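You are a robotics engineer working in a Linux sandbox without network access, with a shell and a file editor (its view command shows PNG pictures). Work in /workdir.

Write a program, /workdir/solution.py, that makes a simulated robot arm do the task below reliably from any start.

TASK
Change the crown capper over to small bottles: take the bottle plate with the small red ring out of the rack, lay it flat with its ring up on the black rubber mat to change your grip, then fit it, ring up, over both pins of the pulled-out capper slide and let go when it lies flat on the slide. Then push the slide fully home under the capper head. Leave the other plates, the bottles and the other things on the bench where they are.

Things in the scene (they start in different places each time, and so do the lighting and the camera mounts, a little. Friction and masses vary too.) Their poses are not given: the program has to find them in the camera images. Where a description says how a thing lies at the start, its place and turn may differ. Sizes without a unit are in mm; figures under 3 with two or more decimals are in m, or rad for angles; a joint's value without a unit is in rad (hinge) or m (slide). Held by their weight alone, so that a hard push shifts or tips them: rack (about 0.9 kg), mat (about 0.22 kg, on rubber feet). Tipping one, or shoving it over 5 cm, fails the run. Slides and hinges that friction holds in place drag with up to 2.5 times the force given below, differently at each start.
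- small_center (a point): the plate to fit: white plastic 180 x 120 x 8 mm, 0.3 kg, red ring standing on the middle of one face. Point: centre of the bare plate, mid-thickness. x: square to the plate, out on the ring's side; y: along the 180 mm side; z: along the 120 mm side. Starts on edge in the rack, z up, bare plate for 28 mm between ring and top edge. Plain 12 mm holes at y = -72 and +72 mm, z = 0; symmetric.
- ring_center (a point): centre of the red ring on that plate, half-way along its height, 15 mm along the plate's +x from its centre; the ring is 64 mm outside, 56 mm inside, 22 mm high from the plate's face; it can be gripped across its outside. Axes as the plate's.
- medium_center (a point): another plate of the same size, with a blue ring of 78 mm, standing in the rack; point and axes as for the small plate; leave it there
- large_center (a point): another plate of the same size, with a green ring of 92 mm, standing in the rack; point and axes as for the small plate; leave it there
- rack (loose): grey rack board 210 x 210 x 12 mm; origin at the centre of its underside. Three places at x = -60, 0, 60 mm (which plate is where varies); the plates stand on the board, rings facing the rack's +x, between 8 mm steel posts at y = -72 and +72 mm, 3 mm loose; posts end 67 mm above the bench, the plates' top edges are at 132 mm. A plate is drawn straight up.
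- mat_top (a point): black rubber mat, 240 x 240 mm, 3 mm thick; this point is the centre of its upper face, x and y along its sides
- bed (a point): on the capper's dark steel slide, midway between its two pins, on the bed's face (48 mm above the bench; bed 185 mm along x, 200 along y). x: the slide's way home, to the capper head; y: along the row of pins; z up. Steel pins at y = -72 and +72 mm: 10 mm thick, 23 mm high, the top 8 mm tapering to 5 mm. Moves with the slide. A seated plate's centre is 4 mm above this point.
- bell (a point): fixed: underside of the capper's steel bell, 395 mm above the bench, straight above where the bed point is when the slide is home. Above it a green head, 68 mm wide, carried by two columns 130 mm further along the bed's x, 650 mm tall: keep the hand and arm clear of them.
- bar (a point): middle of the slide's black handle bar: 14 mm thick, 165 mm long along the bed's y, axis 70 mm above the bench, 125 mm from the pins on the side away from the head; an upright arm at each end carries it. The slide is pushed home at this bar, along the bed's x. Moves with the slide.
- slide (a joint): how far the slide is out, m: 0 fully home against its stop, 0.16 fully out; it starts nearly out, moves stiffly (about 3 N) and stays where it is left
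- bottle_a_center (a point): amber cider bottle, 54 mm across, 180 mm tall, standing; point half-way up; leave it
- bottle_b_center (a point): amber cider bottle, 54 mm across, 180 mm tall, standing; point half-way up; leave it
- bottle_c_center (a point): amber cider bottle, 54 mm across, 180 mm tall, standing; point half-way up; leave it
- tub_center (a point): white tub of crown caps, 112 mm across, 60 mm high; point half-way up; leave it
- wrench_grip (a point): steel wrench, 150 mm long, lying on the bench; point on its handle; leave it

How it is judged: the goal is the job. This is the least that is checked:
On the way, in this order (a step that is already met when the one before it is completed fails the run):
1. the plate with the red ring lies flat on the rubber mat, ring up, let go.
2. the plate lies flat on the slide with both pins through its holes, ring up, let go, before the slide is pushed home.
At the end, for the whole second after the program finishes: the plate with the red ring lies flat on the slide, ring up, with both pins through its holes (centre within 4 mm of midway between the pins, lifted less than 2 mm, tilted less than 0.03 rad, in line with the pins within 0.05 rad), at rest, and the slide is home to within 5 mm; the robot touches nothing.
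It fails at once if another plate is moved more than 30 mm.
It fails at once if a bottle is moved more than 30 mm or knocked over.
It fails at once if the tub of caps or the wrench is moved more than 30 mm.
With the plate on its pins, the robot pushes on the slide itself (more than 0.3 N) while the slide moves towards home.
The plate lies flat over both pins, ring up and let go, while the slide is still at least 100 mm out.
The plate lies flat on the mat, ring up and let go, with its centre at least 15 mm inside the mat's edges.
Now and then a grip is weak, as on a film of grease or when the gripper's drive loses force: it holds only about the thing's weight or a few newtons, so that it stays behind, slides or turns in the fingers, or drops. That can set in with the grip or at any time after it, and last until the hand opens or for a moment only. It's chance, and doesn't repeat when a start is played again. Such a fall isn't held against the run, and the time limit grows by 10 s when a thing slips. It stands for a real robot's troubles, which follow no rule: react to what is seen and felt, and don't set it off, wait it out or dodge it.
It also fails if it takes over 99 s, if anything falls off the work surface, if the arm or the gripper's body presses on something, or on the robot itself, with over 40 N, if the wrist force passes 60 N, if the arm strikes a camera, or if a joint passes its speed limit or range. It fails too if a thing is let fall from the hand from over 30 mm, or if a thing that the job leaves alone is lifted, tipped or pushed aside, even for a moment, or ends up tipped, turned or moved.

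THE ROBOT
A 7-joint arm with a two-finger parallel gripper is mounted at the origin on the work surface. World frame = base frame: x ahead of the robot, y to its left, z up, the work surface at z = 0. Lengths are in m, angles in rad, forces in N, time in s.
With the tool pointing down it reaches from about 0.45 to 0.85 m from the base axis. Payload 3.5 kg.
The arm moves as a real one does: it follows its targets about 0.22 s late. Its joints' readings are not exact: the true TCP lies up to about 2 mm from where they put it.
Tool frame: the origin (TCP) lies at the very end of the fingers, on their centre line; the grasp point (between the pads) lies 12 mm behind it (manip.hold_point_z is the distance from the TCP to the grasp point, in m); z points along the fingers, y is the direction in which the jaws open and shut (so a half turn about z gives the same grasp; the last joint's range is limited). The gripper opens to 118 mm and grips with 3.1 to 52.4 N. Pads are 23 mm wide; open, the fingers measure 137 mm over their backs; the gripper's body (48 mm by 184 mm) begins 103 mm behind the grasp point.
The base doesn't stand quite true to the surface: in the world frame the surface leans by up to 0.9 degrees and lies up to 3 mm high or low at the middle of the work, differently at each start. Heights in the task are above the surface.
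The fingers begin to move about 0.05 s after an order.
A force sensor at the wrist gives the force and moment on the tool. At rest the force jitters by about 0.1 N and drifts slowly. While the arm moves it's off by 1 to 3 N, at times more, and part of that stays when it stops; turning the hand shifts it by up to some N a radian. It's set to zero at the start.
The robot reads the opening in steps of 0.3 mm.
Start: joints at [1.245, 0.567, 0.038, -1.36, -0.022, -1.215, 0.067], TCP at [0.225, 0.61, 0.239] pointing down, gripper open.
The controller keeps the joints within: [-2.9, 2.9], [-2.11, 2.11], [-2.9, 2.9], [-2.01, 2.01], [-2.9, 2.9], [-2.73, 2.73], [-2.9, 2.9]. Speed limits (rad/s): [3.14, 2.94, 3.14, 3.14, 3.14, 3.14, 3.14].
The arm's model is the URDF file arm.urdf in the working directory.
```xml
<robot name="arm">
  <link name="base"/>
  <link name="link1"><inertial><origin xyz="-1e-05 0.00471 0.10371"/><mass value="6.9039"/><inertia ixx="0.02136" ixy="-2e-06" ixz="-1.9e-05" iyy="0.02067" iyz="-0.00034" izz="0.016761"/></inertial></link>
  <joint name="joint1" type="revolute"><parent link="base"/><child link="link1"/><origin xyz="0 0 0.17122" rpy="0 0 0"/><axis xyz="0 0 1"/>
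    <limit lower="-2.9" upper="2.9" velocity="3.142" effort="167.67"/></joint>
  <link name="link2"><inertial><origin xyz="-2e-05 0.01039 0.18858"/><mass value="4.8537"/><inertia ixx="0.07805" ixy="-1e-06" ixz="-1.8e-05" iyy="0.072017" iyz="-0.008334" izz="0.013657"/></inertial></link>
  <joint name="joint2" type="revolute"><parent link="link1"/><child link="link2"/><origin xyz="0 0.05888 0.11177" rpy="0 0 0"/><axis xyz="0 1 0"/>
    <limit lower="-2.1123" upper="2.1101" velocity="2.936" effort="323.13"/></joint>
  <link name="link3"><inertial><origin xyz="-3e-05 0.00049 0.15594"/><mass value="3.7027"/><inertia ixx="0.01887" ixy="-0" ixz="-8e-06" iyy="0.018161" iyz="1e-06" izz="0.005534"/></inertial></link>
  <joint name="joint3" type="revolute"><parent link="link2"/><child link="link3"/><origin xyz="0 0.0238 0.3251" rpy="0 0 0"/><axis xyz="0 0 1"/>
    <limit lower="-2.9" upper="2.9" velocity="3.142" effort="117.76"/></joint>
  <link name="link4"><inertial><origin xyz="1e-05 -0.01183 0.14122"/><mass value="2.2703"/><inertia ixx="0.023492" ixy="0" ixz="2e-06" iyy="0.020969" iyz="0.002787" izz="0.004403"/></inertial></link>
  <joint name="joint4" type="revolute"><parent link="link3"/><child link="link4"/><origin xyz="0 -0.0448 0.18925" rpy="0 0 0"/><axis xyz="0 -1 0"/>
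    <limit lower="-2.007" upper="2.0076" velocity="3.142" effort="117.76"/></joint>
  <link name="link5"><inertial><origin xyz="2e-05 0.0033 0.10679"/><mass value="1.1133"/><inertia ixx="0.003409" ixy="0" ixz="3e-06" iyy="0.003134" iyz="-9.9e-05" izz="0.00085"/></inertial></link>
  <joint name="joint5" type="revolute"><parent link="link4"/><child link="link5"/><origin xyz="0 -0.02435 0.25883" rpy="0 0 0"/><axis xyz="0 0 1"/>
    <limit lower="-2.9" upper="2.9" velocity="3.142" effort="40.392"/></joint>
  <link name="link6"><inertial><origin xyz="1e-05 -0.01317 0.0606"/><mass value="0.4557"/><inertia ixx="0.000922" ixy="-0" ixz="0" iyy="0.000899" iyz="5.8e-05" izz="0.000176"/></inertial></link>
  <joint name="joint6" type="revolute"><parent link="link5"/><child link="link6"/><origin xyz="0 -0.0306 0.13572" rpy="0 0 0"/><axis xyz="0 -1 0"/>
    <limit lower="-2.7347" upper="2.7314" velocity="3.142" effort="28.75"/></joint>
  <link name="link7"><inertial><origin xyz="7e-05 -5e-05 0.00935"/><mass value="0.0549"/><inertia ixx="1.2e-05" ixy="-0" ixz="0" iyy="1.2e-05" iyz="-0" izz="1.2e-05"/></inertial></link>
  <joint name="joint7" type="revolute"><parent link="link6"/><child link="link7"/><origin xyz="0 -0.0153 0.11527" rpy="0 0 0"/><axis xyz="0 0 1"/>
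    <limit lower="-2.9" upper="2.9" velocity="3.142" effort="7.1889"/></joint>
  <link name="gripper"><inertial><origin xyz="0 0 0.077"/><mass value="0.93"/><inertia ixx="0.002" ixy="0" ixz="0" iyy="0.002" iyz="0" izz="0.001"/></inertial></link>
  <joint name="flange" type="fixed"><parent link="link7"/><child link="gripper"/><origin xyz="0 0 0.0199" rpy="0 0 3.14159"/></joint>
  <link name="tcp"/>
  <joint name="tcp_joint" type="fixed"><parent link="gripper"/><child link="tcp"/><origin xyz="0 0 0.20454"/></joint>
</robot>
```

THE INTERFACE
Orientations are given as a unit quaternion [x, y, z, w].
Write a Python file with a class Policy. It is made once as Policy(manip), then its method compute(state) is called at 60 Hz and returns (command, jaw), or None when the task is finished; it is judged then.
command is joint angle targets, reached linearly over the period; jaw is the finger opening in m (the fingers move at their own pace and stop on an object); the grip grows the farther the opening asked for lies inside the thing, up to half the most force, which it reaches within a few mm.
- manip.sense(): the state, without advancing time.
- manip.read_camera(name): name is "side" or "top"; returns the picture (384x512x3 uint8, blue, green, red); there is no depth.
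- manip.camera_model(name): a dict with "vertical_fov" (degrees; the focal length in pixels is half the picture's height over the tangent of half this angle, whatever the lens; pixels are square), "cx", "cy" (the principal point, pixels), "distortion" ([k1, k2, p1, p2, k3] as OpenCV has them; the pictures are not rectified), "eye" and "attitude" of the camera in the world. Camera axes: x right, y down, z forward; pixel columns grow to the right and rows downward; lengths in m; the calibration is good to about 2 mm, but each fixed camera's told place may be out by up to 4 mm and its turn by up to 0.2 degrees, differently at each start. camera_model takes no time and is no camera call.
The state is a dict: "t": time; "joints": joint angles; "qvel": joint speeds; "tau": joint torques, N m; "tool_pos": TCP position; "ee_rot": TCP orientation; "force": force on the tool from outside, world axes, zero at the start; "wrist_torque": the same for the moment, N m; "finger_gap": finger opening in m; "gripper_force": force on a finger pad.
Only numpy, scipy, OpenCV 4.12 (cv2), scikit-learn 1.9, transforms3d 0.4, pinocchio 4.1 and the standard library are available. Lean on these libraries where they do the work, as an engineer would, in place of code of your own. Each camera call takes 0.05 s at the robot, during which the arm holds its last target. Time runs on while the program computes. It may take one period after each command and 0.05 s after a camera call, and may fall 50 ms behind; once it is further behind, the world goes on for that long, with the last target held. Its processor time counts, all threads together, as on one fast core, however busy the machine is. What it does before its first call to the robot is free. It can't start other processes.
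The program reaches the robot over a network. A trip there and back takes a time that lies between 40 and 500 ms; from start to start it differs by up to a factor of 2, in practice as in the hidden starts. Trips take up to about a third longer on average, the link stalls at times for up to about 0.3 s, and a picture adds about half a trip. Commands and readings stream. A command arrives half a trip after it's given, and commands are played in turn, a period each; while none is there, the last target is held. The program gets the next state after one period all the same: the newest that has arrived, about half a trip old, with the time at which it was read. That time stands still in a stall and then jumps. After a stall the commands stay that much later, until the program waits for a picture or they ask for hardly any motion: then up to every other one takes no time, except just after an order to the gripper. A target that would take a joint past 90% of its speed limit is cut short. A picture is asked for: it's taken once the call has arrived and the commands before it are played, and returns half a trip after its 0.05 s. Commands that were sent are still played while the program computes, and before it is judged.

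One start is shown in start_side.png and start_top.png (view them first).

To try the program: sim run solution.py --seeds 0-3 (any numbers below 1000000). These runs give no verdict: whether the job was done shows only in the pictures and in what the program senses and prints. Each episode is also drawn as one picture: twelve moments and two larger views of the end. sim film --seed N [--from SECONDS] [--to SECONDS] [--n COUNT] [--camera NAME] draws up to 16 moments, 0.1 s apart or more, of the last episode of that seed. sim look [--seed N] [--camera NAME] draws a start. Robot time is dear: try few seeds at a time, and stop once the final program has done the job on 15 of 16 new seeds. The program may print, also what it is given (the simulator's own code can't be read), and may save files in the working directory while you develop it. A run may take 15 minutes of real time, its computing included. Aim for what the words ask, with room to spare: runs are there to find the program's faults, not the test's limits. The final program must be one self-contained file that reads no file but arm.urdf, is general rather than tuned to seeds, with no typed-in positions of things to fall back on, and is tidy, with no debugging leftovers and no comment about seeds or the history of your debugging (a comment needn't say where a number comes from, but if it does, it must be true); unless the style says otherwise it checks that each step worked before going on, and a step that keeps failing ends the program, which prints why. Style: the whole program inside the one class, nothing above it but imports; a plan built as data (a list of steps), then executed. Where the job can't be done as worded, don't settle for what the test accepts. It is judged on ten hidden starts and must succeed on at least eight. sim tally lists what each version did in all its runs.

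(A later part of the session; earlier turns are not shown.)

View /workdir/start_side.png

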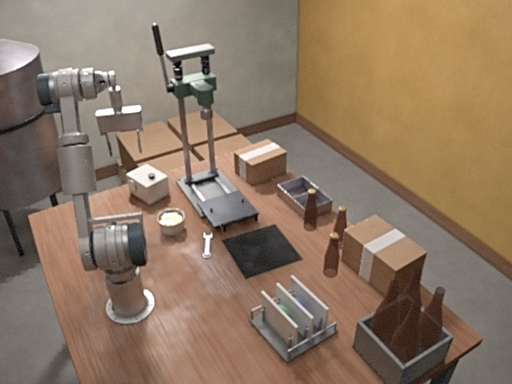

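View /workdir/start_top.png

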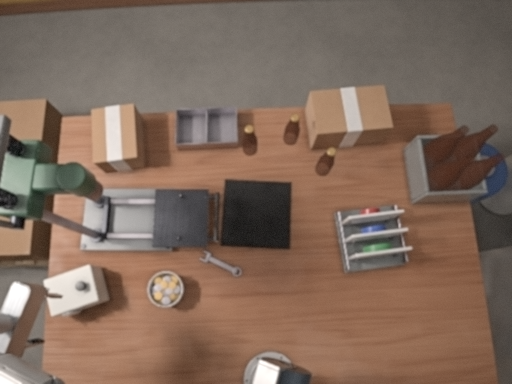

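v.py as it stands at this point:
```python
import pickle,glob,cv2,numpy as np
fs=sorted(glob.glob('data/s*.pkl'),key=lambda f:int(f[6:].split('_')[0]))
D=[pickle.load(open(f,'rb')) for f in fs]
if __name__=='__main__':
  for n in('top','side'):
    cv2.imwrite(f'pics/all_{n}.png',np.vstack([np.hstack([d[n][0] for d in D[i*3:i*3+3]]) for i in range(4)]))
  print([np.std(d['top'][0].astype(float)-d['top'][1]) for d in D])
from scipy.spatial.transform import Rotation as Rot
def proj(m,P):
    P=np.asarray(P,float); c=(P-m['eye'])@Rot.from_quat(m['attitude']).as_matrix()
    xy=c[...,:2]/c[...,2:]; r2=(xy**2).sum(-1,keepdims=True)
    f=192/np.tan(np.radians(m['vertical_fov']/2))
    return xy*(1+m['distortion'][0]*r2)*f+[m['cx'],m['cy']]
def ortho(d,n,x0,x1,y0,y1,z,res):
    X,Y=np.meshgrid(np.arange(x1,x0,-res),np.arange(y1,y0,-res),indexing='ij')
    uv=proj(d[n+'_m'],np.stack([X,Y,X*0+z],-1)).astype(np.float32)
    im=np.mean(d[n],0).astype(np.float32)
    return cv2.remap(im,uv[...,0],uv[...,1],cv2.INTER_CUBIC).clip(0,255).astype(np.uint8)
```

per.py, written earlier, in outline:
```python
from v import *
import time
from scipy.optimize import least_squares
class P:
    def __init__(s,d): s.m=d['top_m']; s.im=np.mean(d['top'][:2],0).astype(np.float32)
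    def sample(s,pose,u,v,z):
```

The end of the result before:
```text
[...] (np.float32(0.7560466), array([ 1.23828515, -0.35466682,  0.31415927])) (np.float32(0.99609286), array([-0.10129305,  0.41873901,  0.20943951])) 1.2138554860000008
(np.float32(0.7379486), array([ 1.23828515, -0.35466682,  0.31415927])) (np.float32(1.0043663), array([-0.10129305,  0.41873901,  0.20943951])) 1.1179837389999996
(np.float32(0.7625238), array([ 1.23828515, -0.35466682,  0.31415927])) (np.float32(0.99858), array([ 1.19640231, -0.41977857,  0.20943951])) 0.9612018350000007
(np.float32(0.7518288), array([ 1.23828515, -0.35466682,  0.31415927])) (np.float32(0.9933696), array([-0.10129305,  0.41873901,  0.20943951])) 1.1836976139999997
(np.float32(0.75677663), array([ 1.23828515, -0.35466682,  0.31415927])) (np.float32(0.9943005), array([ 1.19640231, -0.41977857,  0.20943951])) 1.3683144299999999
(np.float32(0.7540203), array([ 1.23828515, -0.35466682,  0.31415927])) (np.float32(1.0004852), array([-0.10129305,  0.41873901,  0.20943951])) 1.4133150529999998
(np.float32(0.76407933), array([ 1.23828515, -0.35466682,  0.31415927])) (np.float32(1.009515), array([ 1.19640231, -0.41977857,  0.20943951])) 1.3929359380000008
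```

```bash
cd /workdir; cat > per.py <<'E'
from v import *
import time
from scipy.optimize import least_squares
class P:
    def __init__(s,d): s.m=d['top_m']; s.image=np.mean(d['top'][:2],0).astype(np.float32)
    @staticmethod
    def place(pose,u,v):
        pose=np.asarray(pose); c,n=np.cos(pose[...,2]),np.sin(pose[...,2])
        return pose[...,0]+c*u-n*v,pose[...,1]+n*u+c*v
    def colours(s,x,y,z):
        P=np.stack(np.broadcast_arrays(x,y,z),-1)
        uv=proj(s.m,P).astype(np.float32).reshape(-1,P.shape[-2],2)
        return cv2.remap(s.image,uv,None,cv2.INTER_CUBIC,borderMode=cv2.BORDER_REPLICATE).reshape(P.shape).clip(1,255)
    @staticmethod
    def outline(size,n,share=.8):
        t=np.linspace(-share,share,n); o=np.ones(n)
        pts=np.array([(o,t),(-o,t),(t,o),(t,-o)]).transpose(0,2,1)*np.array(size)/2
        return pts.reshape(-1,2),np.repeat([(1.,0),(-1,0),(0,1),(0,-1)],n,0)
    def survey(s,z,res=.005):
        x,y=np.meshgrid(np.arange(.25,.95,res),np.arange(-.65,.65,res),indexing='ij')
        return x,y,s.colours(x,y,z)
    def search(s,size,z,centres,yaws):
        pts,nrm=s.outline(size,5)
        poses=np.array([(*c,a) for c in centres for a in yaws])
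        ins,out=[np.log(s.colours(*s.place(poses[:,None],*(pts+k*nrm).T),z)+10) for k in(-.007,.007)]
        step=np.linalg.norm(ins-out,axis=2).clip(0,.5).reshape(-1,4,5).mean(2)
        sc=np.prod(step+.02,1)**.25-2*ins.std(1).mean(1)
        return poses[sc.argmax()],sc.max()
    def refine(s,pose,size,z,reach=(.010,.006,.005),sides=(0,1,2,3)):
        pts,nrm=s.outline(size,16)
        keep=np.isin(np.arange(64)//16,sides); pts,nrm=pts[keep],nrm[keep]
        tan=nrm[:,::-1]
        for r in reach:
            off=np.arange(-r-.002,r+.0021,.0005)
            Q=pts[:,None,None]+off[None,:,None,None]*nrm[:,None,None]+np.array([-.004,0,.004])[:,None]*tan[:,None,None]
            prof=s.colours(*s.place(pose,Q[...,0],Q[...,1]),z).mean(2)
            g=np.linalg.norm(prof[:,8:]-prof[:,:-8],axis=2); o=off[4:-4]
            w=(g-.8*g.max(1,keepdims=True)).clip(0); found=(w*o).sum(1)/w.sum(1)
            A=np.c_[nrm,pts[:,0]*nrm[:,1]-pts[:,1]*nrm[:,0]]
            f=least_squares(lambda p:(A@p-found)*1e3,np.zeros(3),loss='cauchy',f_scale=1.,x_scale=[1e-3,1e-3,1e-2])
            pose=np.array([*s.place(pose,*f.x[:2]),pose[2]+f.x[2]])
        return pose,-f.fun.reshape(-1,16)
    def flats(s,z,width):
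        x,y,c=s.survey(z); L=np.log(c+10); g=L.mean(2); k=(int(width/.005),)*2
        mu=cv2.blur(g,k); sd=np.sqrt((cv2.blur(g*g,k)-mu**2).clip(0)); ch=cv2.blur(abs(L[...,2]-L[...,0]),k)
        return x,y,mu,sd,ch
    def mat(s):
        x,y,mu,sd,ch=s.flats(.003,.17)
        cost=mu+2*ch+sd+10*(np.hypot(x,y)>.8)
        i=cost.argmin(); c=np.array([x.flat[i],y.flat[i]])
        g=np.arange(-.04,.041,.008)
        pose,sc=s.search((.24,.24),.003,c+np.stack(np.meshgrid(g,g),-1).reshape(-1,2),np.radians(np.arange(-45,45,3)))
        return s.refine(pose,(.24,.24),.003),sc
    def bed(s,mat):
        x,y,mu,sd,ch=s.flats(.048,.14)
        cost=ch+3*sd+10*(np.hypot(x,y)>.8)+10*(np.hypot(x-mat[0],y-mat[1])<.18)
        i=cost.argmin(); c=np.array([x.flat[i],y.flat[i]])
        g=np.arange(-.036,.037,.006)
        pose,sc=s.search((.185,.2),.048,c+np.stack(np.meshgrid(g,g),-1).reshape(-1,2),np.radians(np.arange(60,120,3)))
        return s.refine(pose,(.185,.2),.048),sc
if __name__=='__main__':
  np.set_printoptions(precision=3,suppress=True,linewidth=200)
  ims=[]
  for d in D:
    p=P(d);t=time.process_time()
    (m,r),sc=p.mat(); (b,rb),sb=p.bed(m)
    print(m,round(sc,2),np.median(r,1),b,round(sb,2),np.median(rb,1),rb.std(1),round(time.process_time()-t,2))
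    u,v=np.meshgrid(np.arange(-.16,.34,.0005),np.arange(-.15,.15,.0005))
    ims.append([p.colours(*p.place(b,u,v),z) for z in (.048,.069)])
  a=np.mean(ims,0)*1.5
  for k in a:
    cv2.rectangle(k,(320-185,100),(320+185,500),(0,0,255),1)
    for y in(156,444): cv2.circle(k,(320,y),10,(0,255,0),1)
    cv2.line(k,(70,0),(70,600),(0,255,0),1)
  cv2.imwrite('pics/a.png',np.vstack(a).clip(0,255))
E
python3 per.py
```

View /workdir/pics/a.png

```text
[ 0.491 -0.008 -0.019] 0.27 [-1.243 -0.776 -0.999 -1.011] [0.495 0.279 1.426] 0.24 [0.13  0.503 0.53  1.562] [0.238 1.272 1.479 1.574] 0.19
[0.547 0.078 0.047] 0.27 [-2.645 -0.538 -3.029 -0.348] [0.565 0.327 1.694] 0.14 [-0.426 -1.036 -0.439 -2.015] [1.365 2.173 0.618 1.67 ] 0.17
[ 0.604 -0.018  0.071] 0.3 [-1.313 -0.574 -3.052 -0.451] [0.557 0.271 1.503] 0.07 [ 0.222  0.761 -0.703 -0.475] [0.928 2.349 1.426 1.599] 0.17
[ 0.482 -0.057  0.017] 0.22 [-0.972 -0.768 -0.42  -2.831] [0.544 0.259 1.598] 0.29 [-1.3   -0.827  0.344  0.162] [1.22  1.993 1.366 0.745] 0.17
[ 0.522 -0.031  0.078] 0.21 [-0.942 -1.251 -0.722 -1.735] [0.528 0.285 1.449] 0.28 [0.687 0.89  0.075 0.174] [1.108 2.219 0.932 0.837] 0.2
[ 0.521 -0.043 -0.002] 0.19 [-0.72  -2.047 -0.793 -1.719] [0.547 0.28  1.444] 0.31 [-0.614 -2.326  0.213  0.31 ] [0.546 1.647 1.525 0.999] 0.17
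[ 0.531  0.258 -0.042] -0.15 [-0.908 -1.774  0.364  0.429] [0.475 0.032 1.935] 0.04 [2.088 2.159 0.364 1.358] [2.95  3.285 3.074 2.87 ] 0.19
[ 0.592 -0.064  0.005] 0.25 [-0.494 -0.536 -0.591 -2.397] [0.516 0.292 1.492] 0.21 [0.179 0.228 0.646 1.345] [0.391 1.779 1.197 1.016] 0.16
[ 0.538 -0.067 -0.064] 0.17 [-1.272 -1.025 -0.671 -1.872] [0.556 0.255 1.66 ] 0.31 [-0.17  -0.891 -0.304 -0.617] [0.265 2.277 1.93  0.851] 0.19
[0.53  0.048 0.086] 0.37 [-0.618 -1.657 -1.514 -0.572] [0.549 0.319 1.658] 0.06 [-0.463 -0.701 -0.76  -2.352] [0.951 1.456 0.844 1.043] 0.13
[ 0.555  0.013 -0.041] 0.25 [-1.859 -0.706 -1.611 -0.735] [0.544 0.269 1.466] 0.24 [0.343 0.844 0.315 1.315] [0.933 1.762 1.288 1.7  ] 0.1
[ 0.484 -0.069 -0.05 ] 0.2 [-0.821 -1.282 -2.517 -0.458] [0.487 0.266 1.421] 0.19 [-1.32  -0.453 -1.426 -0.648] [2.054 1.206 1.782 0.609] 0.1
[ WARN:0@8.368] global loadsave.cpp:1063 imwrite_ Unsupported depth image for selected encoder is fallbacked to CV_8U.
```

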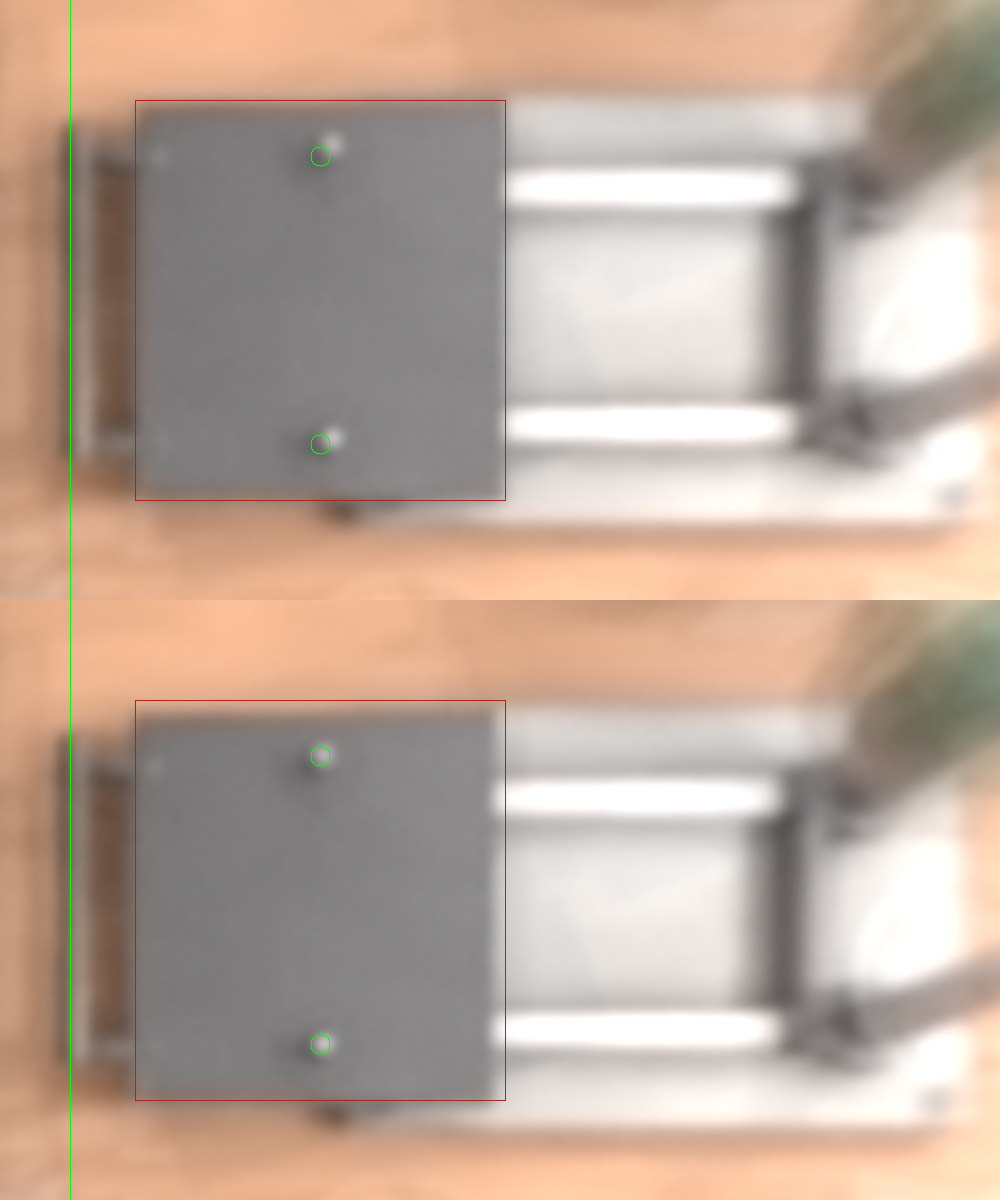

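```bash
cd /workdir; cat > per2.py <<'E'
from per import *
np.set_printoptions(precision=1,suppress=True,linewidth=200)
for gam in (1,1.6,2.2):
  R=[];RM=[];B=[]
  for i,d in enumerate(D):
    if i==6: continue
    p=P(d);(m,r),sc=p.mat(); (b,rb),sb=p.bed(m)
    p.image=255*(p.image/255)**gam
    b2,rb=p.refine(b,(.185,.2),.048,reach=(.005,.005)); R.append(rb); RM.append(p.refine(m,(.24,.24),.003)[1]);B.append((b2-b)*1e3)
  print(gam);print(np.median(R,0));print(np.std(R,0).mean(1),np.median(RM,(0,2)),np.mean(B,0),np.std(B,0))
ims=[]
for i in (1,3,5,8):
    p=P(D[i]);(m,r),sc=p.mat(); (b,rb),sb=p.bed(m)
    uv=proj(p.m,[*b[:2],.048]).astype(int)
    ims.append(cv2.resize(D[i]['top'][0][uv[1]-40:uv[1]+40,uv[0]-40:uv[0]+50],None,fx=8,fy=8,interpolation=0))
cv2.imwrite('pics/a.png',np.vstack([np.hstack(ims[:2]),np.hstack(ims[2:])]))
E
python3 per2.py
```

View /workdir/pics/a.png

```text
1
[[ 0.1  0.2  0.2  0.8  0.3  0.3 -0.3 -0.3  0.1  0.2 -0.5 -0.3 -0.4 -0.4 -0.6 -1.3]
 [-1.  -3.5 -0.9 -0.2 -0.7  0.3  0.1  0.1 -0.5  0.  -0.7  0.2 -0.5 -0.6  0.1 -0.8]
 [ 0.3 -0.4  0.   0.1 -0.5 -0.1 -0.1 -0.3 -0.1 -0.2  2.7  2.6  0.5  0.1 -0.3  0.2]
 [-0.5 -0.2 -0.5 -0.7 -0.7 -0.4 -0.5 -0.7 -0.2  0.2  1.3  0.9  0.8  0.8  1.4  1.5]]
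[1.  1.8 1.3 1.5] [-1.1 -0.9 -1.1 -1. ] [-0.  -0.   0.1] [0.  0.  0.4]
1.6
[[ 0.   0.2  0.1  0.4  0.2  0.2 -0.4 -0.4  0.2  0.2 -0.5 -0.2 -0.3 -0.3 -0.5 -1.5]
 [-0.4 -4.5 -1.1 -0.3 -1.   0.  -0.2  0.2 -0.4 -0.1 -0.6  0.2 -0.4 -0.7  0.1 -0.9]
 [ 0.6  0.   0.4  0.5 -0.2  0.6  0.2  0.  -0.4  0.1  2.8  3.1  0.7  0.1 -0.2  0.4]
 [-0.1  0.2 -0.1 -0.1 -0.2 -0.4 -0.1 -0.4  0.4  0.7  1.7  1.2  1.3  1.7  2.4  1.5]]
[1.1 1.9 1.4 1.6] [-0.4 -0.4 -0.6 -0.5] [0.2 0.4 1.2] [0.2 0.1 3.1]
2.2
[[-0.1  0.1  0.1  0.2  0.4  0.1 -0.4 -0.4  0.1  0.1 -0.6 -0.3 -0.5 -0.1 -0.5 -1.9]
 [ 0.1 -4.5 -1.  -0.4 -0.9 -0.3 -0.3 -0.3 -1.  -0.3 -0.4  0.4 -0.  -0.9 -0.3 -0.9]
 [ 1.2  0.3  0.6  0.9  0.2  1.1  0.6  0.2 -0.1 -0.1  3.1  3.3  1.3  0.4 -0.3  0.4]
 [-0.   0.2  0.1  0.3  0.1  0.2  0.1 -0.2  0.4  1.1  1.8  1.7  1.2  1.5  2.6  1.7]]
[1.1 1.9 1.5 1.7] [0.2 0.2 0.1 0.1] [0.4 0.8 2. ] [0.4 0.2 5. ]
```

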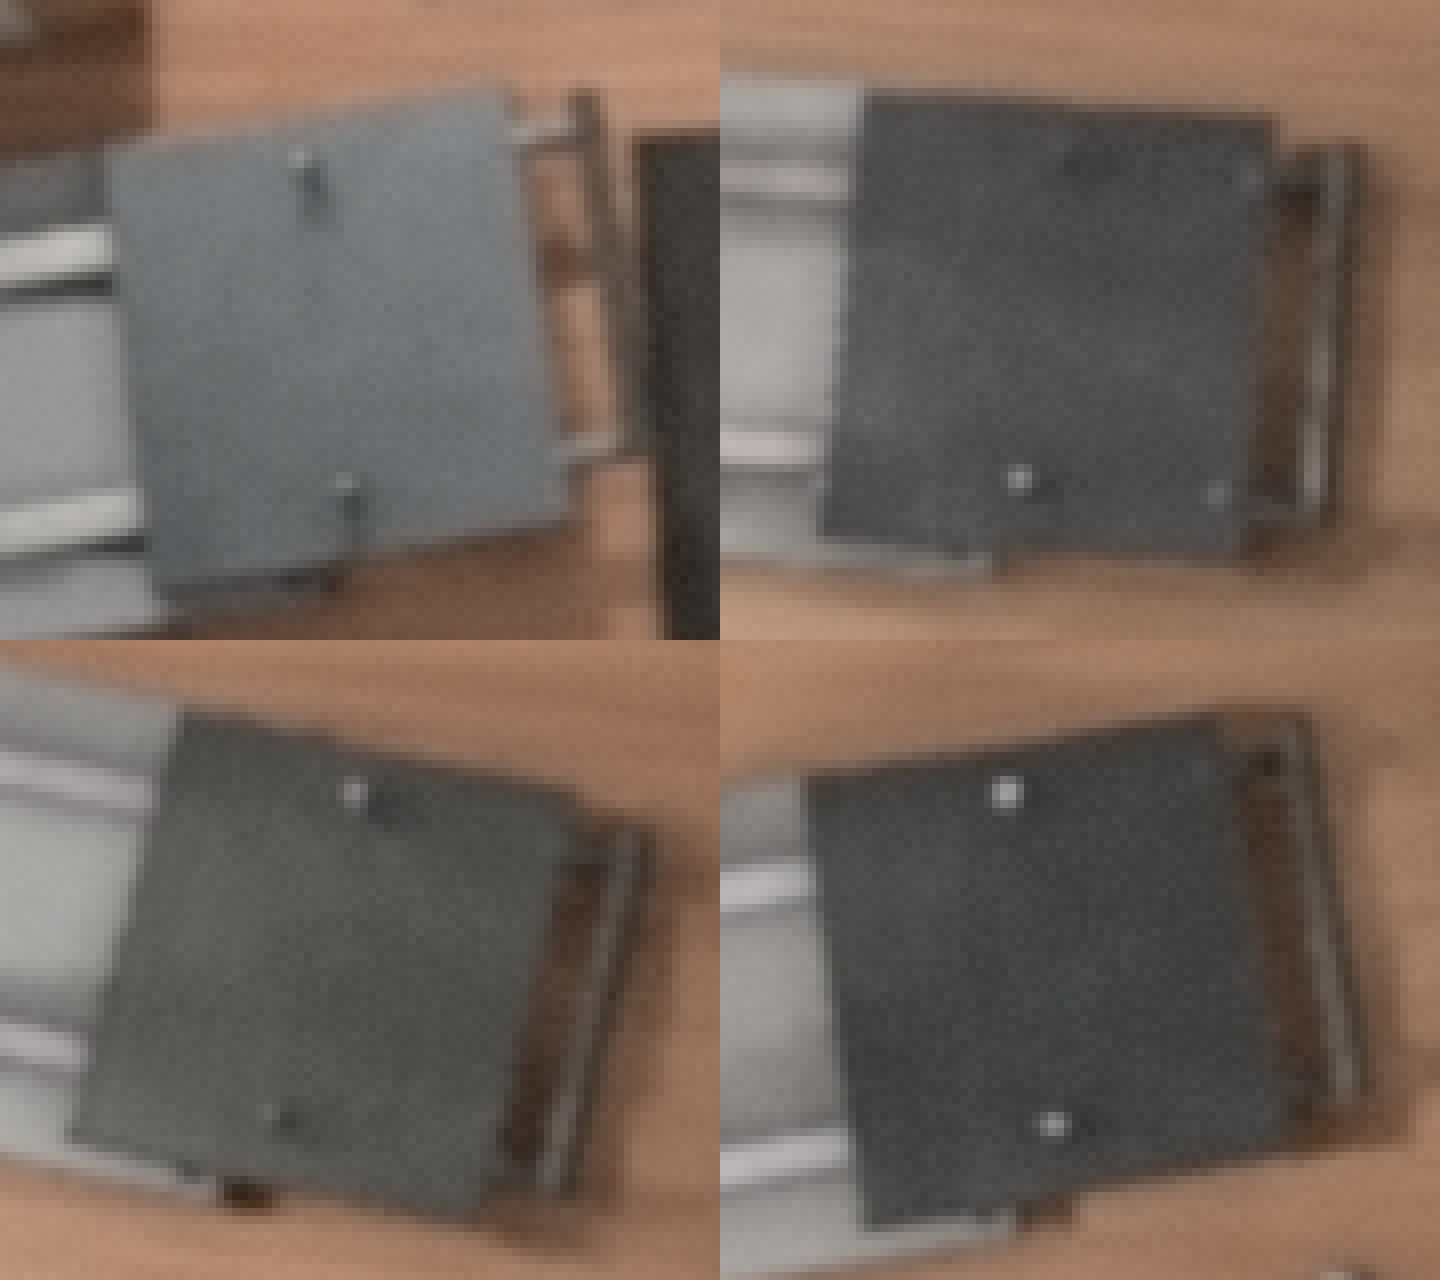

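```bash
cd /workdir; cat > solution.py <<'E'
from collections import deque

import cv2
import numpy as np
import pinocchio as pin
from scipy.optimize import least_squares
from scipy.spatial.transform import Rotation


class Policy:
    """Changes the capper over to the plate with the red ring."""

    DT = 1 / 60
    UP = np.array([0.0, 0.0, 1.0])

    PLATE = (0.120, 0.180)
    THICK = 0.008
    RING_WIDTH, RING_HEIGHT = 0.064, 0.022
    RACK_TOP, POST_TOP = 0.132, 0.067
    MAT, MAT_TOP = (0.240, 0.240), 0.003
    BED, BED_TOP = (0.185, 0.200), 0.048
    PIN_HEIGHT = 0.023
    BAR_BACK, BAR_AXIS, BAR_RADIUS = 0.125, 0.070, 0.007
    STROKE = 0.160
    OPEN, FINGER = 0.118, 0.0095

    PINCH_DEPTH = 0.022
    LEAN = np.radians(32)
    TRAVEL = 0.22

    def __init__(self, manip):
        self.manip = manip
        self.model = pin.buildModelFromUrdf("arm.urdf")
        self.data = self.model.createData()
        self.tcp = self.model.getFrameId("tcp")
        self.camera = manip.camera_model("top")
        self.touches = []
        self.plane = np.zeros(3)
        self.shift = np.zeros(2)
        self.states = deque(maxlen=12)
        self.plan = [
            ("survey", self.survey),
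            ("feel mat", self.feel_mat),
            ("feel rack", self.feel_rack),
            ("pinch", self.pinch),
            ("carry", self.carry_to_mat),
            ("lay", self.lay_down),
            ("check mat", self.check_on_mat),
            ("grip ring", self.grip_ring),
            ("align", self.align),
            ("seat", self.seat),
            ("check seat", self.check_seated),
            ("push", self.push_home),
            ("check home", self.check_home),
        ]
        self.runner = self.execute()

    def compute(self, state):
        self.state = state
        self.states.append(state)
        return next(self.runner, None)

    def execute(self):
        self.q = np.array(self.state["joints"])
        self.jaw = self.OPEN
        axis = Rotation.from_quat(self.state["ee_rot"]).as_matrix()[:, 0]
        self.pose = np.r_[self.state["tool_pos"], np.arctan2(axis[1], axis[0]) + np.pi / 2, 0, self.q[2]]
        for name, step in self.plan:
            print(f"{self.state['t']:.1f} {name}")
            why = yield from step()
            if why:
                print(why)
                return

    # ---- steps

    def survey(self):
        yield from self.look()
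        self.head = self.find_head()
        self.mat, self.bed = self.find_mat_and_bed()
        self.slot = self.find_standing_plate(self.find_red(self.RACK_TOP))
        print(self.head, self.mat, self.bed, self.slot)

    def feel_mat(self):
        self.jaw = 0.0
        a = np.arctan2(self.head[1], self.head[0])
        yaw = self.square_to(self.mat[2], self.bed[2], np.pi / 2)
        yield from self.move(self.at(0.45 * self.heading(a), 0.24, yaw + 0.5),
                             self.at(self.mat, 0.15, yaw), self.at(self.mat, self.MAT_TOP + 0.011, yaw))
        spot = yield from self.probe(-self.UP, 0.025)
        if spot is None:
            return "no mat"
        self.touched(spot, self.MAT_TOP)

    def feel_rack(self):
        yaw = self.slot[2]
        yield from self.move(self.at(self.pose, 0.19), self.at(self.slot, 0.19, yaw),
                             self.at(self.slot, self.RACK_TOP + 0.010, yaw))
        spot = yield from self.probe(-self.UP, 0.022)
        if spot is None:
            return "no plate"
        self.touched(spot, self.RACK_TOP)
        self.slot = self.find_standing_plate(self.slot[:2])
        self.edge_z = spot[2]

    def pinch(self):
        normal = self.heading(self.slot[2])
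        start = np.r_[self.slot[:2] + 0.002 * normal[:2], self.edge_z + 0.006, self.slot[2], 0, 0]
        yield from self.move(start)
        yield from self.set_jaw(0.034)
        if (yield from self.probe(-self.UP, 0.006 + self.PINCH_DEPTH, speed=0.02, limit=5)) is not None:
            return "blocked"
        yield from self.move(self.moved(-0.002 * normal))
        yield from self.settle()
        rest = self.force()
        for _ in range(4):
            side = 0
            while self.jaw > self.THICK - 0.001 and abs(side) < 2.0:
                self.jaw -= 0.014 * self.DT
                yield self.command()
                side = (self.force(3) - rest) @ normal
            gap = self.state["finger_gap"]
            if abs(side) < 2.0:
                yield from self.wait(0.3)
                side = (self.force(3) - rest) @ normal
                if abs(side) < 2.0:
                    break
            print("side", side, gap)
            self.jaw = max(gap, self.THICK) + 0.002
            yield from self.move(self.moved(np.sign(side) * normal * (max(gap - self.THICK, 0) / 2 + 0.0012)))
            yield from self.settle()
        self.jaw = 0.0
        yield from self.wait(0.4)
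        self.shift = self.pose[:2] - self.slot[:2]
        print("pinched", self.shift, self.force() - rest, self.state["finger_gap"])
        if abs(self.state["finger_gap"] - self.THICK) > 0.002:
            return "missed"

    def carry_to_mat(self):
        high = self.pose[2] + self.POST_TOP + 0.008
        yield from self.move(self.moved(self.UP * (high - self.pose[2])), speed=0.12)
        along = self.heading(self.slot[2] + np.pi / 2)
        along *= np.sign(along[:2] @ (self.mat[:2] - self.slot[:2]))
        out = self.moved(0.20 * along)
        yaw = self.square_to(self.mat[2], np.arctan2(along[1], along[0]), np.pi / 2)
        ahead = self.heading(yaw)
        room = np.hypot(*(self.slot[:2] - self.mat[:2]))
        centre = self.mat[:2] + np.clip(0.34 - room, 0, 0.025) * ahead[:2]
        self.foot = np.r_[centre + 0.06 * ahead[:2], self.level(centre) + self.MAT_TOP]
        self.lay_yaw = yaw
        down = self.leaning(np.pi / 2 - self.LEAN, self.PINCH_DEPTH, self.THICK)
        down[2] += 0.016
        above = down.copy()
        above[2] += 0.06
        yield from self.move(out, above, down)

    def leaning(self, slope, overlap, gap):
        ahead = self.heading(self.lay_yaw)
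        fingers = np.sin(self.LEAN) * ahead - np.cos(self.LEAN) * self.UP
        across = np.cos(self.LEAN) * ahead + np.sin(self.LEAN) * self.UP
        edge = self.foot + self.PLATE[0] * (np.sin(slope) * self.UP - np.cos(slope) * ahead)
        return np.r_[edge + overlap * fingers + gap / 2 * across, self.lay_yaw, self.LEAN, 0]

    def lay_down(self):
        steep = np.pi / 2 - self.LEAN
        spot = yield from self.probe(-self.UP, 0.025)
        if spot is None:
            return "no contact"
        print("slid", spot[2] - self.leaning(steep, self.PINCH_DEPTH, self.THICK)[2])
        last = 0.007
        flat = np.arcsin((0.004 + self.FINGER * np.sin(self.LEAN) + last * np.cos(self.LEAN)) / self.PLATE[0])
        count = int(2.6 / self.DT)
        first = self.pose - self.leaning(steep, self.PINCH_DEPTH, self.THICK)
        gaps = deque([self.THICK] * 10)
        for s in self.ease(np.arange(1, count + 1) / count):
            gap = self.THICK + min(1, s / 0.8) * (self.OPEN - self.THICK)
            self.pose = self.leaning(steep + s * (flat - steep), self.PINCH_DEPTH + s * (last - self.PINCH_DEPTH), gap)
            self.pose += (1 - s) * first
            gaps.append(gap)
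            self.jaw = gaps.popleft()
            yield self.command()
        yield from self.move(self.moved(-0.014 * self.heading(self.lay_yaw)), speed=0.03)

    def park(self):
        yield from self.move(self.at(self.pose, self.TRAVEL),
                             self.at(0.52 * self.heading(np.arctan2(self.mat[1], self.mat[0]) - 0.5), self.TRAVEL + 0.02))
        yield from self.settle()
        yield from self.look()

    def check_on_mat(self):
        yield from self.park()
        self.plate = self.find_flat_plate(self.MAT_TOP + self.THICK)
        self.bed = self.fit_bed(self.bed)
        print(self.plate, self.bed)

    def grip_ring(self):
        yaw = self.square_to(self.plate[2], self.bed[2], np.pi)
        spot = self.plate[:2] + self.shift
        face = self.MAT_TOP + self.THICK
        self.jaw = 0.1
        yield from self.move(self.at(spot, self.TRAVEL - 0.03, yaw), self.at(spot, face + 0.03, yaw))
        if (yield from self.probe(-self.UP, 0.026, speed=0.025, limit=6)) is not None:
            return "blocked"
        yield from self.set_jaw(self.RING_WIDTH - 0.01, speed=0.04)
        self.tip_height = self.pose[2] - self.level(spot) - self.MAT_TOP
        print("ring", self.state["finger_gap"], self.state["gripper_force"])

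    def align(self):
        hover = self.BED_TOP + self.PIN_HEIGHT + 0.009
        high = hover + self.tip_height + 0.02
        spot = self.bed[:2] + self.shift
        yield from self.move(self.at(self.pose, high), self.at(spot, high, self.bed[2], swing=-0.6),
                             self.at(spot, hover + self.tip_height, self.bed[2], swing=-0.6))
        seen = self.bed
        for _ in range(3):
            yield from self.settle()
            yield from self.look()
            seen = self.find_flat_plate(hover + self.THICK)
            error = self.bed - seen
            error[2] = self.square_to(error[2], 0, np.pi)
            print("error", error)
            target = self.pose.copy()
            target[[0, 1, 3]] += error
            yield from self.move(target)
            if np.hypot(*error[:2]) < 0.001 and abs(error[2]) < 0.01:
                return

    def seat(self):
        spot = yield from self.probe(-self.UP, 0.045, speed=0.01, limit=8)
        print("seat", spot[2] - self.tip_height - self.BED_TOP - self.level(spot))
        yield from self.set_jaw(0.09)

    def check_seated(self):
        yield from self.park()
        self.plate = self.find_flat_plate(self.BED_TOP + self.THICK)
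        print("seated", self.plate - self.bed)

    def push_home(self):
        way = self.heading(self.bed[2])
        spot = self.bed[:2] + self.shift - (self.BAR_BACK + self.BAR_RADIUS + self.FINGER + 0.014) * way[:2]
        self.jaw = 0.0
        yield from self.move(self.at(spot, 0.17, self.bed[2]), self.at(spot, self.BAR_AXIS - 0.012, self.bed[2]))
        touch = yield from self.probe(way, 0.135, speed=0.04, limit=18)
        stop = yield from self.probe(way, 0.06, speed=0.008, limit=12)
        print(touch, stop, (stop[:2] - spot) @ way[:2])
        yield from self.move(self.moved(-0.04 * way))

    def check_home(self):
        yield from self.park()

    # ---- motion

    @staticmethod
    def heading(angle):
        return np.array([np.cos(angle), np.sin(angle), 0.0])

    @staticmethod
    def square_to(angle, near, period):
        return angle + period * np.round((near - angle) / period)

    @staticmethod
    def ease(s):
        s = np.clip(s, 0, 1)
        return s - np.sin(2 * np.pi * s) / (2 * np.pi)

    def level(self, spot):
        return self.plane @ [1, spot[0] - 0.55, spot[1]]

    def touched(self, spot, height):
        self.touches.append([1, spot[0] - 0.55, spot[1], spot[2] - height])
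        rows = np.array(self.touches)
        self.plane = np.linalg.lstsq(np.vstack([rows[:, :3], np.diag([0.2, 0.07, 0.07])]),
                                     np.r_[rows[:, 3], 0, 0, 0], rcond=None)[0]
        print("touch", spot, self.plane)

    def at(self, spot, height, yaw=None, swing=0.0):
        return np.array([spot[0], spot[1], height + self.level(spot), self.pose[3] if yaw is None else yaw, 0, swing])

    def moved(self, offset):
        return self.pose + np.r_[offset, 0, 0, 0]

    def command(self):
        x, y, z, yaw, lean, swing = self.pose
        turn = Rotation.from_euler("ZY", [yaw, -lean]).as_matrix() @ [[0, -1, 0], [-1, 0, 0], [0, 0, -1]]
        for _ in range(2):
            jacobian = pin.computeFrameJacobian(self.model, self.data, self.q, self.tcp, pin.LOCAL_WORLD_ALIGNED)
            now = pin.updateFramePlacement(self.model, self.data, self.tcp)
            error = np.r_[[x, y, z] - now.translation, pin.log3(turn @ now.rotation.T), 0.05 * (swing - self.q[2])]
            jacobian = np.vstack([jacobian, 0.05 * np.eye(7)[2]])
            step = np.linalg.solve(jacobian.T @ jacobian + 1e-5 * np.eye(7), jacobian.T @ error)
            self.q = np.clip(self.q + np.clip(step, -0.018, 0.018),
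                             self.model.lowerPositionLimit + 0.02, self.model.upperPositionLimit - 0.02)
        return self.q.copy(), float(self.jaw)

    def move(self, *poses, speed=0.35):
        start = self.pose.copy()
        legs = np.diff([start, *poses], axis=0)
        lengths = np.maximum(np.linalg.norm(legs[:, :3], axis=1), 0.25 * abs(legs[:, 3:]).max(axis=1))
        spans = np.maximum(lengths / speed + 0.2, np.sqrt(lengths * 1.3 / speed))
        starts = np.r_[0, np.cumsum(spans[:-1] - 0.4 * np.minimum(spans[:-1], spans[1:]))]
        for t in np.arange(self.DT, starts[-1] + spans[-1] + self.DT, self.DT):
            self.pose = start + self.ease((t - starts) / spans) @ legs
            yield self.command()

    def wait(self, seconds):
        for _ in range(int(seconds / self.DT)):
            yield self.command()

    def settle(self):
        yield from self.wait(0.3)
        for _ in range(90):
            old, new = self.states[-8], self.states[-1]
            if (new["t"] - old["t"] > 0.06 and np.linalg.norm(new["tool_pos"] - old["tool_pos"]) < 0.0003
                    and np.linalg.norm(new["tool_pos"] - self.pose[:3]) < 0.003):
                return
            yield self.command()

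    def set_jaw(self, gap, speed=0.15):
        while self.jaw != gap:
            self.jaw = gap if abs(gap - self.jaw) < speed * self.DT else self.jaw + np.sign(gap - self.jaw) * speed * self.DT
            yield self.command()
        yield from self.wait(0.3)

    def force(self, count=8):
        return np.mean([s["force"] for s in list(self.states)[-count:]], axis=0)

    def probe(self, way, distance, speed=0.008, limit=4.0):
        yield from self.settle()
        rest, start, gone, idle = self.force(), self.pose.copy(), 0.0, 0
        while idle < 25:
            if (rest - self.force(2)) @ way > limit:
                spot = np.array(self.state["tool_pos"])
                self.pose = start + np.r_[((spot - start[:3]) @ way - 0.0003) * way, 0, 0, 0]
                yield self.command()
                return spot
            if self.state["t"] > self.states[-4]["t"]:
                idle += gone >= distance
                gone = min(distance, gone + speed * self.DT)
            self.pose = start + np.r_[gone * way, 0, 0, 0]
            yield self.command()
        return None

    # ---- vision

    def look(self):
        frames = [self.manip.read_camera("top") for _ in range(2)]
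        self.image = np.mean(frames, axis=0, dtype=np.float32)
        self.light = 255 * (self.image / 255) ** 2.2
        yield self.command()

    def colours(self, x, y, height, image=None):
        cam = self.camera
        z = height + self.plane[0] + self.plane[1] * (x - 0.55) + self.plane[2] * y
        points = np.stack(np.broadcast_arrays(x, y, z), axis=-1)
        rays = (points - cam["eye"]) @ Rotation.from_quat(cam["attitude"]).as_matrix()
        flat = rays[..., :2] / rays[..., 2:]
        r2 = (flat ** 2).sum(axis=-1, keepdims=True)
        k1, k2, _, _, k3 = cam["distortion"]
        focal = self.image.shape[0] / 2 / np.tan(np.radians(cam["vertical_fov"]) / 2)
        pixels = flat * (1 + r2 * (k1 + r2 * (k2 + r2 * k3))) * focal + [cam["cx"], cam["cy"]]
        pixels = pixels.astype(np.float32).reshape(-1, points.shape[-2], 2)
        values = cv2.remap(self.image if image is None else image, pixels, None, cv2.INTER_CUBIC,
                           borderMode=cv2.BORDER_REPLICATE)
        return values.reshape(points.shape).clip(0, 255)

    @staticmethod
    def place(frame, u, v):
        c, s = np.cos(frame[..., 2]), np.sin(frame[..., 2])
        return frame[..., 0] + c * u - s * v, frame[..., 1] + s * u + c * v

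    def overview(self, height, step=0.005):
        x, y = np.meshgrid(np.arange(0.2, 0.95, step), np.arange(-0.7, 0.7, step), indexing="ij")
        return x, y, np.log(self.colours(x, y, height) + 10)

    @staticmethod
    def outline(size, count):
        t, one = np.linspace(-0.8, 0.8, count), np.ones(count)
        points = np.array([(one, t), (-one, t), (t, one), (t, -one)]).transpose(0, 2, 1) * size / 2
        return points.reshape(-1, 2), np.repeat([(1.0, 0), (-1, 0), (0, 1), (0, -1)], count, axis=0)

    @staticmethod
    def candidates(centre, reach, step, yaws):
        grid = np.arange(-reach, reach + step / 2, step)
        return np.stack(np.meshgrid(centre[0] + grid, centre[1] + grid, yaws), axis=-1).reshape(-1, 1, 3)

    def match(self, frames, size, height):
        points, normals = self.outline(size, 5)
        inside, outside = (np.log(self.colours(*self.place(frames, *(points + d * normals).T), height) + 10)
                           for d in (-0.007, 0.007))
        contrast = np.linalg.norm(inside - outside, axis=2).clip(0, 0.5).reshape(-1, 4, 5).mean(axis=2)
        score = np.prod(contrast + 0.02, axis=1) ** 0.25 - 2 * inside.std(axis=1).mean(axis=1)
        return frames[score.argmax(), 0]

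    def fit_edges(self, frame, points, normals, height, bright=False):
        levers = np.c_[normals, points[:, 0] * normals[:, 1] - points[:, 1] * normals[:, 0]]
        for reach in (0.008, 0.005, 0.004):
            steps = np.arange(-reach - 0.002, reach + 0.0021, 0.0005)
            spots = (points[:, None, None] + steps[:, None, None] * normals[:, None, None]
                     + np.array([[-0.003], [0], [0.003]]) * normals[:, None, None, ::-1])
            profile = self.colours(*self.place(frame, spots[..., 0], spots[..., 1]), height, self.light).mean(axis=2)
            fall = profile[:, :-8] - profile[:, 8:]
            slope = fall[..., :2].sum(axis=2).clip(0) if bright else np.linalg.norm(fall, axis=2)
            weight = (slope - 0.8 * slope.max(axis=1, keepdims=True)).clip(0) + 1e-9
            found = weight @ steps[4:-4] / weight.sum(axis=1)
            fit = least_squares(lambda p: (levers @ p - found) * 1000, np.zeros(3), jac=lambda p: levers * 1000,
                                loss="cauchy", x_scale=[1e-3, 1e-3, 1e-2])
            frame = np.array([*self.place(frame, *fit.x[:2]), frame[2] + fit.x[2]])
        self.misfit = fit.fun
        return frame

    def find_head(self):
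        x, y, c = self.overview(0.47)
        green = (c[..., 1] - np.maximum(c[..., 0], c[..., 2]) > 0.08).astype(np.float32)
        best = cv2.GaussianBlur(green, (0, 0), 8).argmax()
        return np.array([x.flat[best], y.flat[best]])

    def find_mat_and_bed(self):
        x, y, c = self.overview(self.BED_TOP / 2)
        grey = c.mean(axis=2)
        mean = cv2.blur(grey, (28, 28))
        spread = np.sqrt((cv2.blur(grey ** 2, (28, 28)) - mean ** 2).clip(0))
        cost = cv2.blur(abs(c[..., 2] - c[..., 0]), (28, 28)) + 2 * spread + 0.15 * mean + (np.hypot(x, y) > 0.8)
        spots = []
        for _ in range(2):
            best = cost.argmin()
            spots.append(np.array([x.flat[best], y.flat[best]]))
            cost = cost + (np.hypot(x - spots[-1][0], y - spots[-1][1]) < 0.18)
        bed, mat = sorted(spots, key=lambda s: np.linalg.norm(s - self.head))
        mat = self.match(self.candidates(mat, 0.056, 0.008, np.radians(np.arange(-45, 45, 4))), self.MAT, self.MAT_TOP)
        mat = self.fit_edges(mat, *self.outline(self.MAT, 16), self.MAT_TOP)
        way = np.arctan2(*(self.head - bed)[::-1])
        bed = self.match(self.candidates(bed, 0.036, 0.006, way + np.radians(np.arange(-30, 31, 3))), self.BED, self.BED_TOP)
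        return mat, self.fit_bed(bed)

    def fit_bed(self, guess):
        points, normals = self.outline(self.BED, 24)
        clean = np.where(normals[:, 0] == 0, points[:, 0] < 0.005, (normals[:, 0] > 0) | (abs(points[:, 1]) < 0.055))
        return self.fit_edges(guess, points[clean], normals[clean], self.BED_TOP)

    def redness(self, c):
        return np.minimum(c[..., 2] - c[..., 1], c[..., 2] + c[..., 0] - 2 * c[..., 1])

    def find_red(self, height, blur=0.006):
        x, y, c = self.overview(height, 0.004)
        red = cv2.GaussianBlur((self.redness(c) - 0.25).clip(0, 0.3), (0, 0), blur / 0.004)
        best = red.argmax()
        near = red * (np.hypot(x - x.flat[best], y - y.flat[best]) < 0.06)
        self.redscore = red.max()
        return np.array([(near * x).sum(), (near * y).sum()]) / near.sum()

    def find_standing_plate(self, spot):
        frames = self.candidates(spot, 0.027, 0.003, np.radians(np.arange(-30, 31, 2)))
        v = np.linspace(-0.085, 0.085, 9)
        def white(u, v):
            return self.colours(*self.place(frames, np.array(u), np.array(v)), self.RACK_TOP).min(axis=2).mean(axis=1)
        score = white(-0.001, v) - white(0.009, v) + 0.3 * (white(0, [-0.085, 0.085]) - white(0, [-0.099, 0.099]))
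        v = np.linspace(-0.08, 0.08, 17)
        points = np.r_[np.c_[np.full(17, self.THICK / 2), v], [(0, 0.09), (0, -0.09)]]
        normals = np.r_[np.tile([1.0, 0], (17, 1)), [(0, 1), (0, -1)]]
        return self.fit_edges(frames[score.argmax(), 0], points, normals, self.RACK_TOP, bright=True)

    def find_flat_plate(self, height):
        ring = self.find_red(height + self.RING_HEIGHT / 2, 0.02)
        frames = self.candidates(ring, 0.02, 0.004, np.radians(np.arange(0, 180, 4)))
        points, normals = self.outline(self.PLATE, 6)
        inside, outside = (self.colours(*self.place(frames, *(points + d * normals).T), height).min(axis=2)
                           for d in (-0.005, 0.005))
        frame = frames[(inside - outside).clip(-10, 50).mean(axis=1).argmax(), 0]
        return self.fit_edges(frame, *self.outline(self.PLATE, 16), height, bright=True)
E
cat > devtail.py <<'E'

import pickle, time, os
_P = Policy
class Policy(_P):
    def __init__(s, m):
        np.set_printoptions(precision=4, suppress=True, linewidth=200)
        s.L=[]; s.I=[]
        super().__init__(m)
    def look(s,*a):
        yield from super().look(*a)
        s.I.append((s.state['t'], s.image.astype(np.float16), s.plane.copy(), s.pose.copy()))
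    def compute(s, st):
        try: r = super().compute(st)
        except Exception:
            import traceback; print(traceback.format_exc()); r=None
        s.L.append([st['t'],*st['tool_pos'],*st['force'],*st['wrist_torque'],st['finger_gap'],st['gripper_force'],*s.pose,s.jaw,*st['joints']])
        if r is None:
            f='logs/%d.pkl'%(time.time_ns()//1000000%10**9)
            pickle.dump(dict(L=np.array(s.L),I=s.I,cam=s.camera,bed=getattr(s,'bed',0)),open(f,'wb')); print(f)
        return r
E
mkdir -p logs
cat > off.py <<'E'
from v import *
import solution,time
class M:
    def __init__(s,d): s.d=d
    def camera_model(s,n): return s.d['top_m']
def mk(cam,im,plane=None):
    p=solution.Policy(M({'top_m':cam})); p.image=im.astype(np.float32); p.light=255*(p.image/255)**2.2
    if plane is not None: p.plane=plane
    return p
np.set_printoptions(precision=3,suppress=True,linewidth=200)
if __name__=='__main__':
  ims=[]
  for d in D:
    p=mk(d['top_m'],np.mean(d['top'][:2],0));t=time.process_time()
    p.head=p.find_head(); m,b=p.find_mat_and_bed(); mb=np.median(abs(p.misfit)); r=p.find_red(.132); s=p.find_standing_plate(r)
    print(p.head,m,b,round(mb,2),r,round(p.redscore,2),s,np.median(abs(p.misfit)).round(2),p.misfit[-2:],round(time.process_time()-t,2))
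    v,u=np.meshgrid(np.arange(.12,-.12,-.0006),np.arange(.09,-.09,-.0006))
    k=p.colours(*p.place(s,u,v),.132).astype(np.uint8); cv2.rectangle(k,(50,143),(350,157),(0,255,255),1); ims.append(k)
  cv2.imwrite('pics/a.png',np.vstack([np.hstack(ims[i*4:i*4+4]) for i in range(3)]))
E
python3 off.py
```

View /workdir/pics/a.png

```text
[0.545 0.56 ] [ 0.491 -0.008 -0.025] [0.495 0.28  1.426] 0.72 [ 0.542 -0.319] 0.17 [ 0.529 -0.333  0.001] 0.22 [-3.234 -0.309] 0.89
[0.55  0.595] [0.546 0.077 0.045] [0.565 0.328 1.707] 0.86 [ 0.425 -0.299] 0.21 [ 0.41  -0.311 -0.03 ] 0.13 [-0.671 -1.49 ] 0.47
[0.59 0.54] [ 0.604 -0.02   0.067] [0.557 0.271 1.506] 0.97 [ 0.558 -0.327] 0.06 [ 0.546 -0.33  -0.151] 0.32 [-0.583 -1.714] 0.59
[0.545 0.53 ] [ 0.482 -0.055  0.015] [0.544 0.259 1.616] 0.67 [ 0.553 -0.315] 0.13 [ 0.541 -0.326  0.087] 0.05 [-0.519 -1.927] 0.68
[0.57 0.56] [ 0.523 -0.03   0.084] [0.527 0.286 1.463] 0.77 [ 0.552 -0.344] 0.12 [ 0.538 -0.357 -0.06 ] 0.2 [-2.355 -0.425] 0.42
[0.595 0.56 ] [ 0.522 -0.043 -0.006] [0.547 0.281 1.444] 1.11 [ 0.52  -0.304] 0.21 [ 0.506 -0.322  0.156] 0.18 [-2.53  -0.395] 0.6
[0.545 0.55 ] [0.481 0.033 0.011] [0.523 0.26  1.532] 0.44 [ 0.507 -0.301] 0.14 [ 0.495 -0.318  0.111] 0.15 [-3.934 -0.254] 0.34
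[0.545 0.565] [ 0.592 -0.063  0.005] [0.517 0.293 1.492] 0.67 [ 0.49  -0.378] 0.23 [ 0.478 -0.395  0.173] 0.1 [-0.415 -2.408] 0.72
[0.545 0.535] [ 0.538 -0.067 -0.065] [0.555 0.255 1.664] 0.31 [ 0.528 -0.347] 0.09 [ 0.515 -0.35  -0.17 ] 0.19 [-0.293 -3.415] 0.57
[0.52 0.57] [0.531 0.047 0.081] [0.55  0.319 1.66 ] 0.73 [ 0.526 -0.322] 0.14 [ 0.51  -0.33  -0.079] 0.3 [-3.365 -0.297] 0.48
[0.59 0.55] [ 0.554  0.012 -0.04 ] [0.544 0.27  1.472] 0.7 [ 0.621 -0.304] 0.12 [ 0.61  -0.32   0.137] 0.14 [-2.98  -0.336] 0.33
[0.53 0.53] [ 0.485 -0.07  -0.051] [0.486 0.266 1.447] 1.26 [ 0.485 -0.332] 0.19 [ 0.472 -0.354  0.198] 0.09 [-2.149 -0.465] 0.57
```

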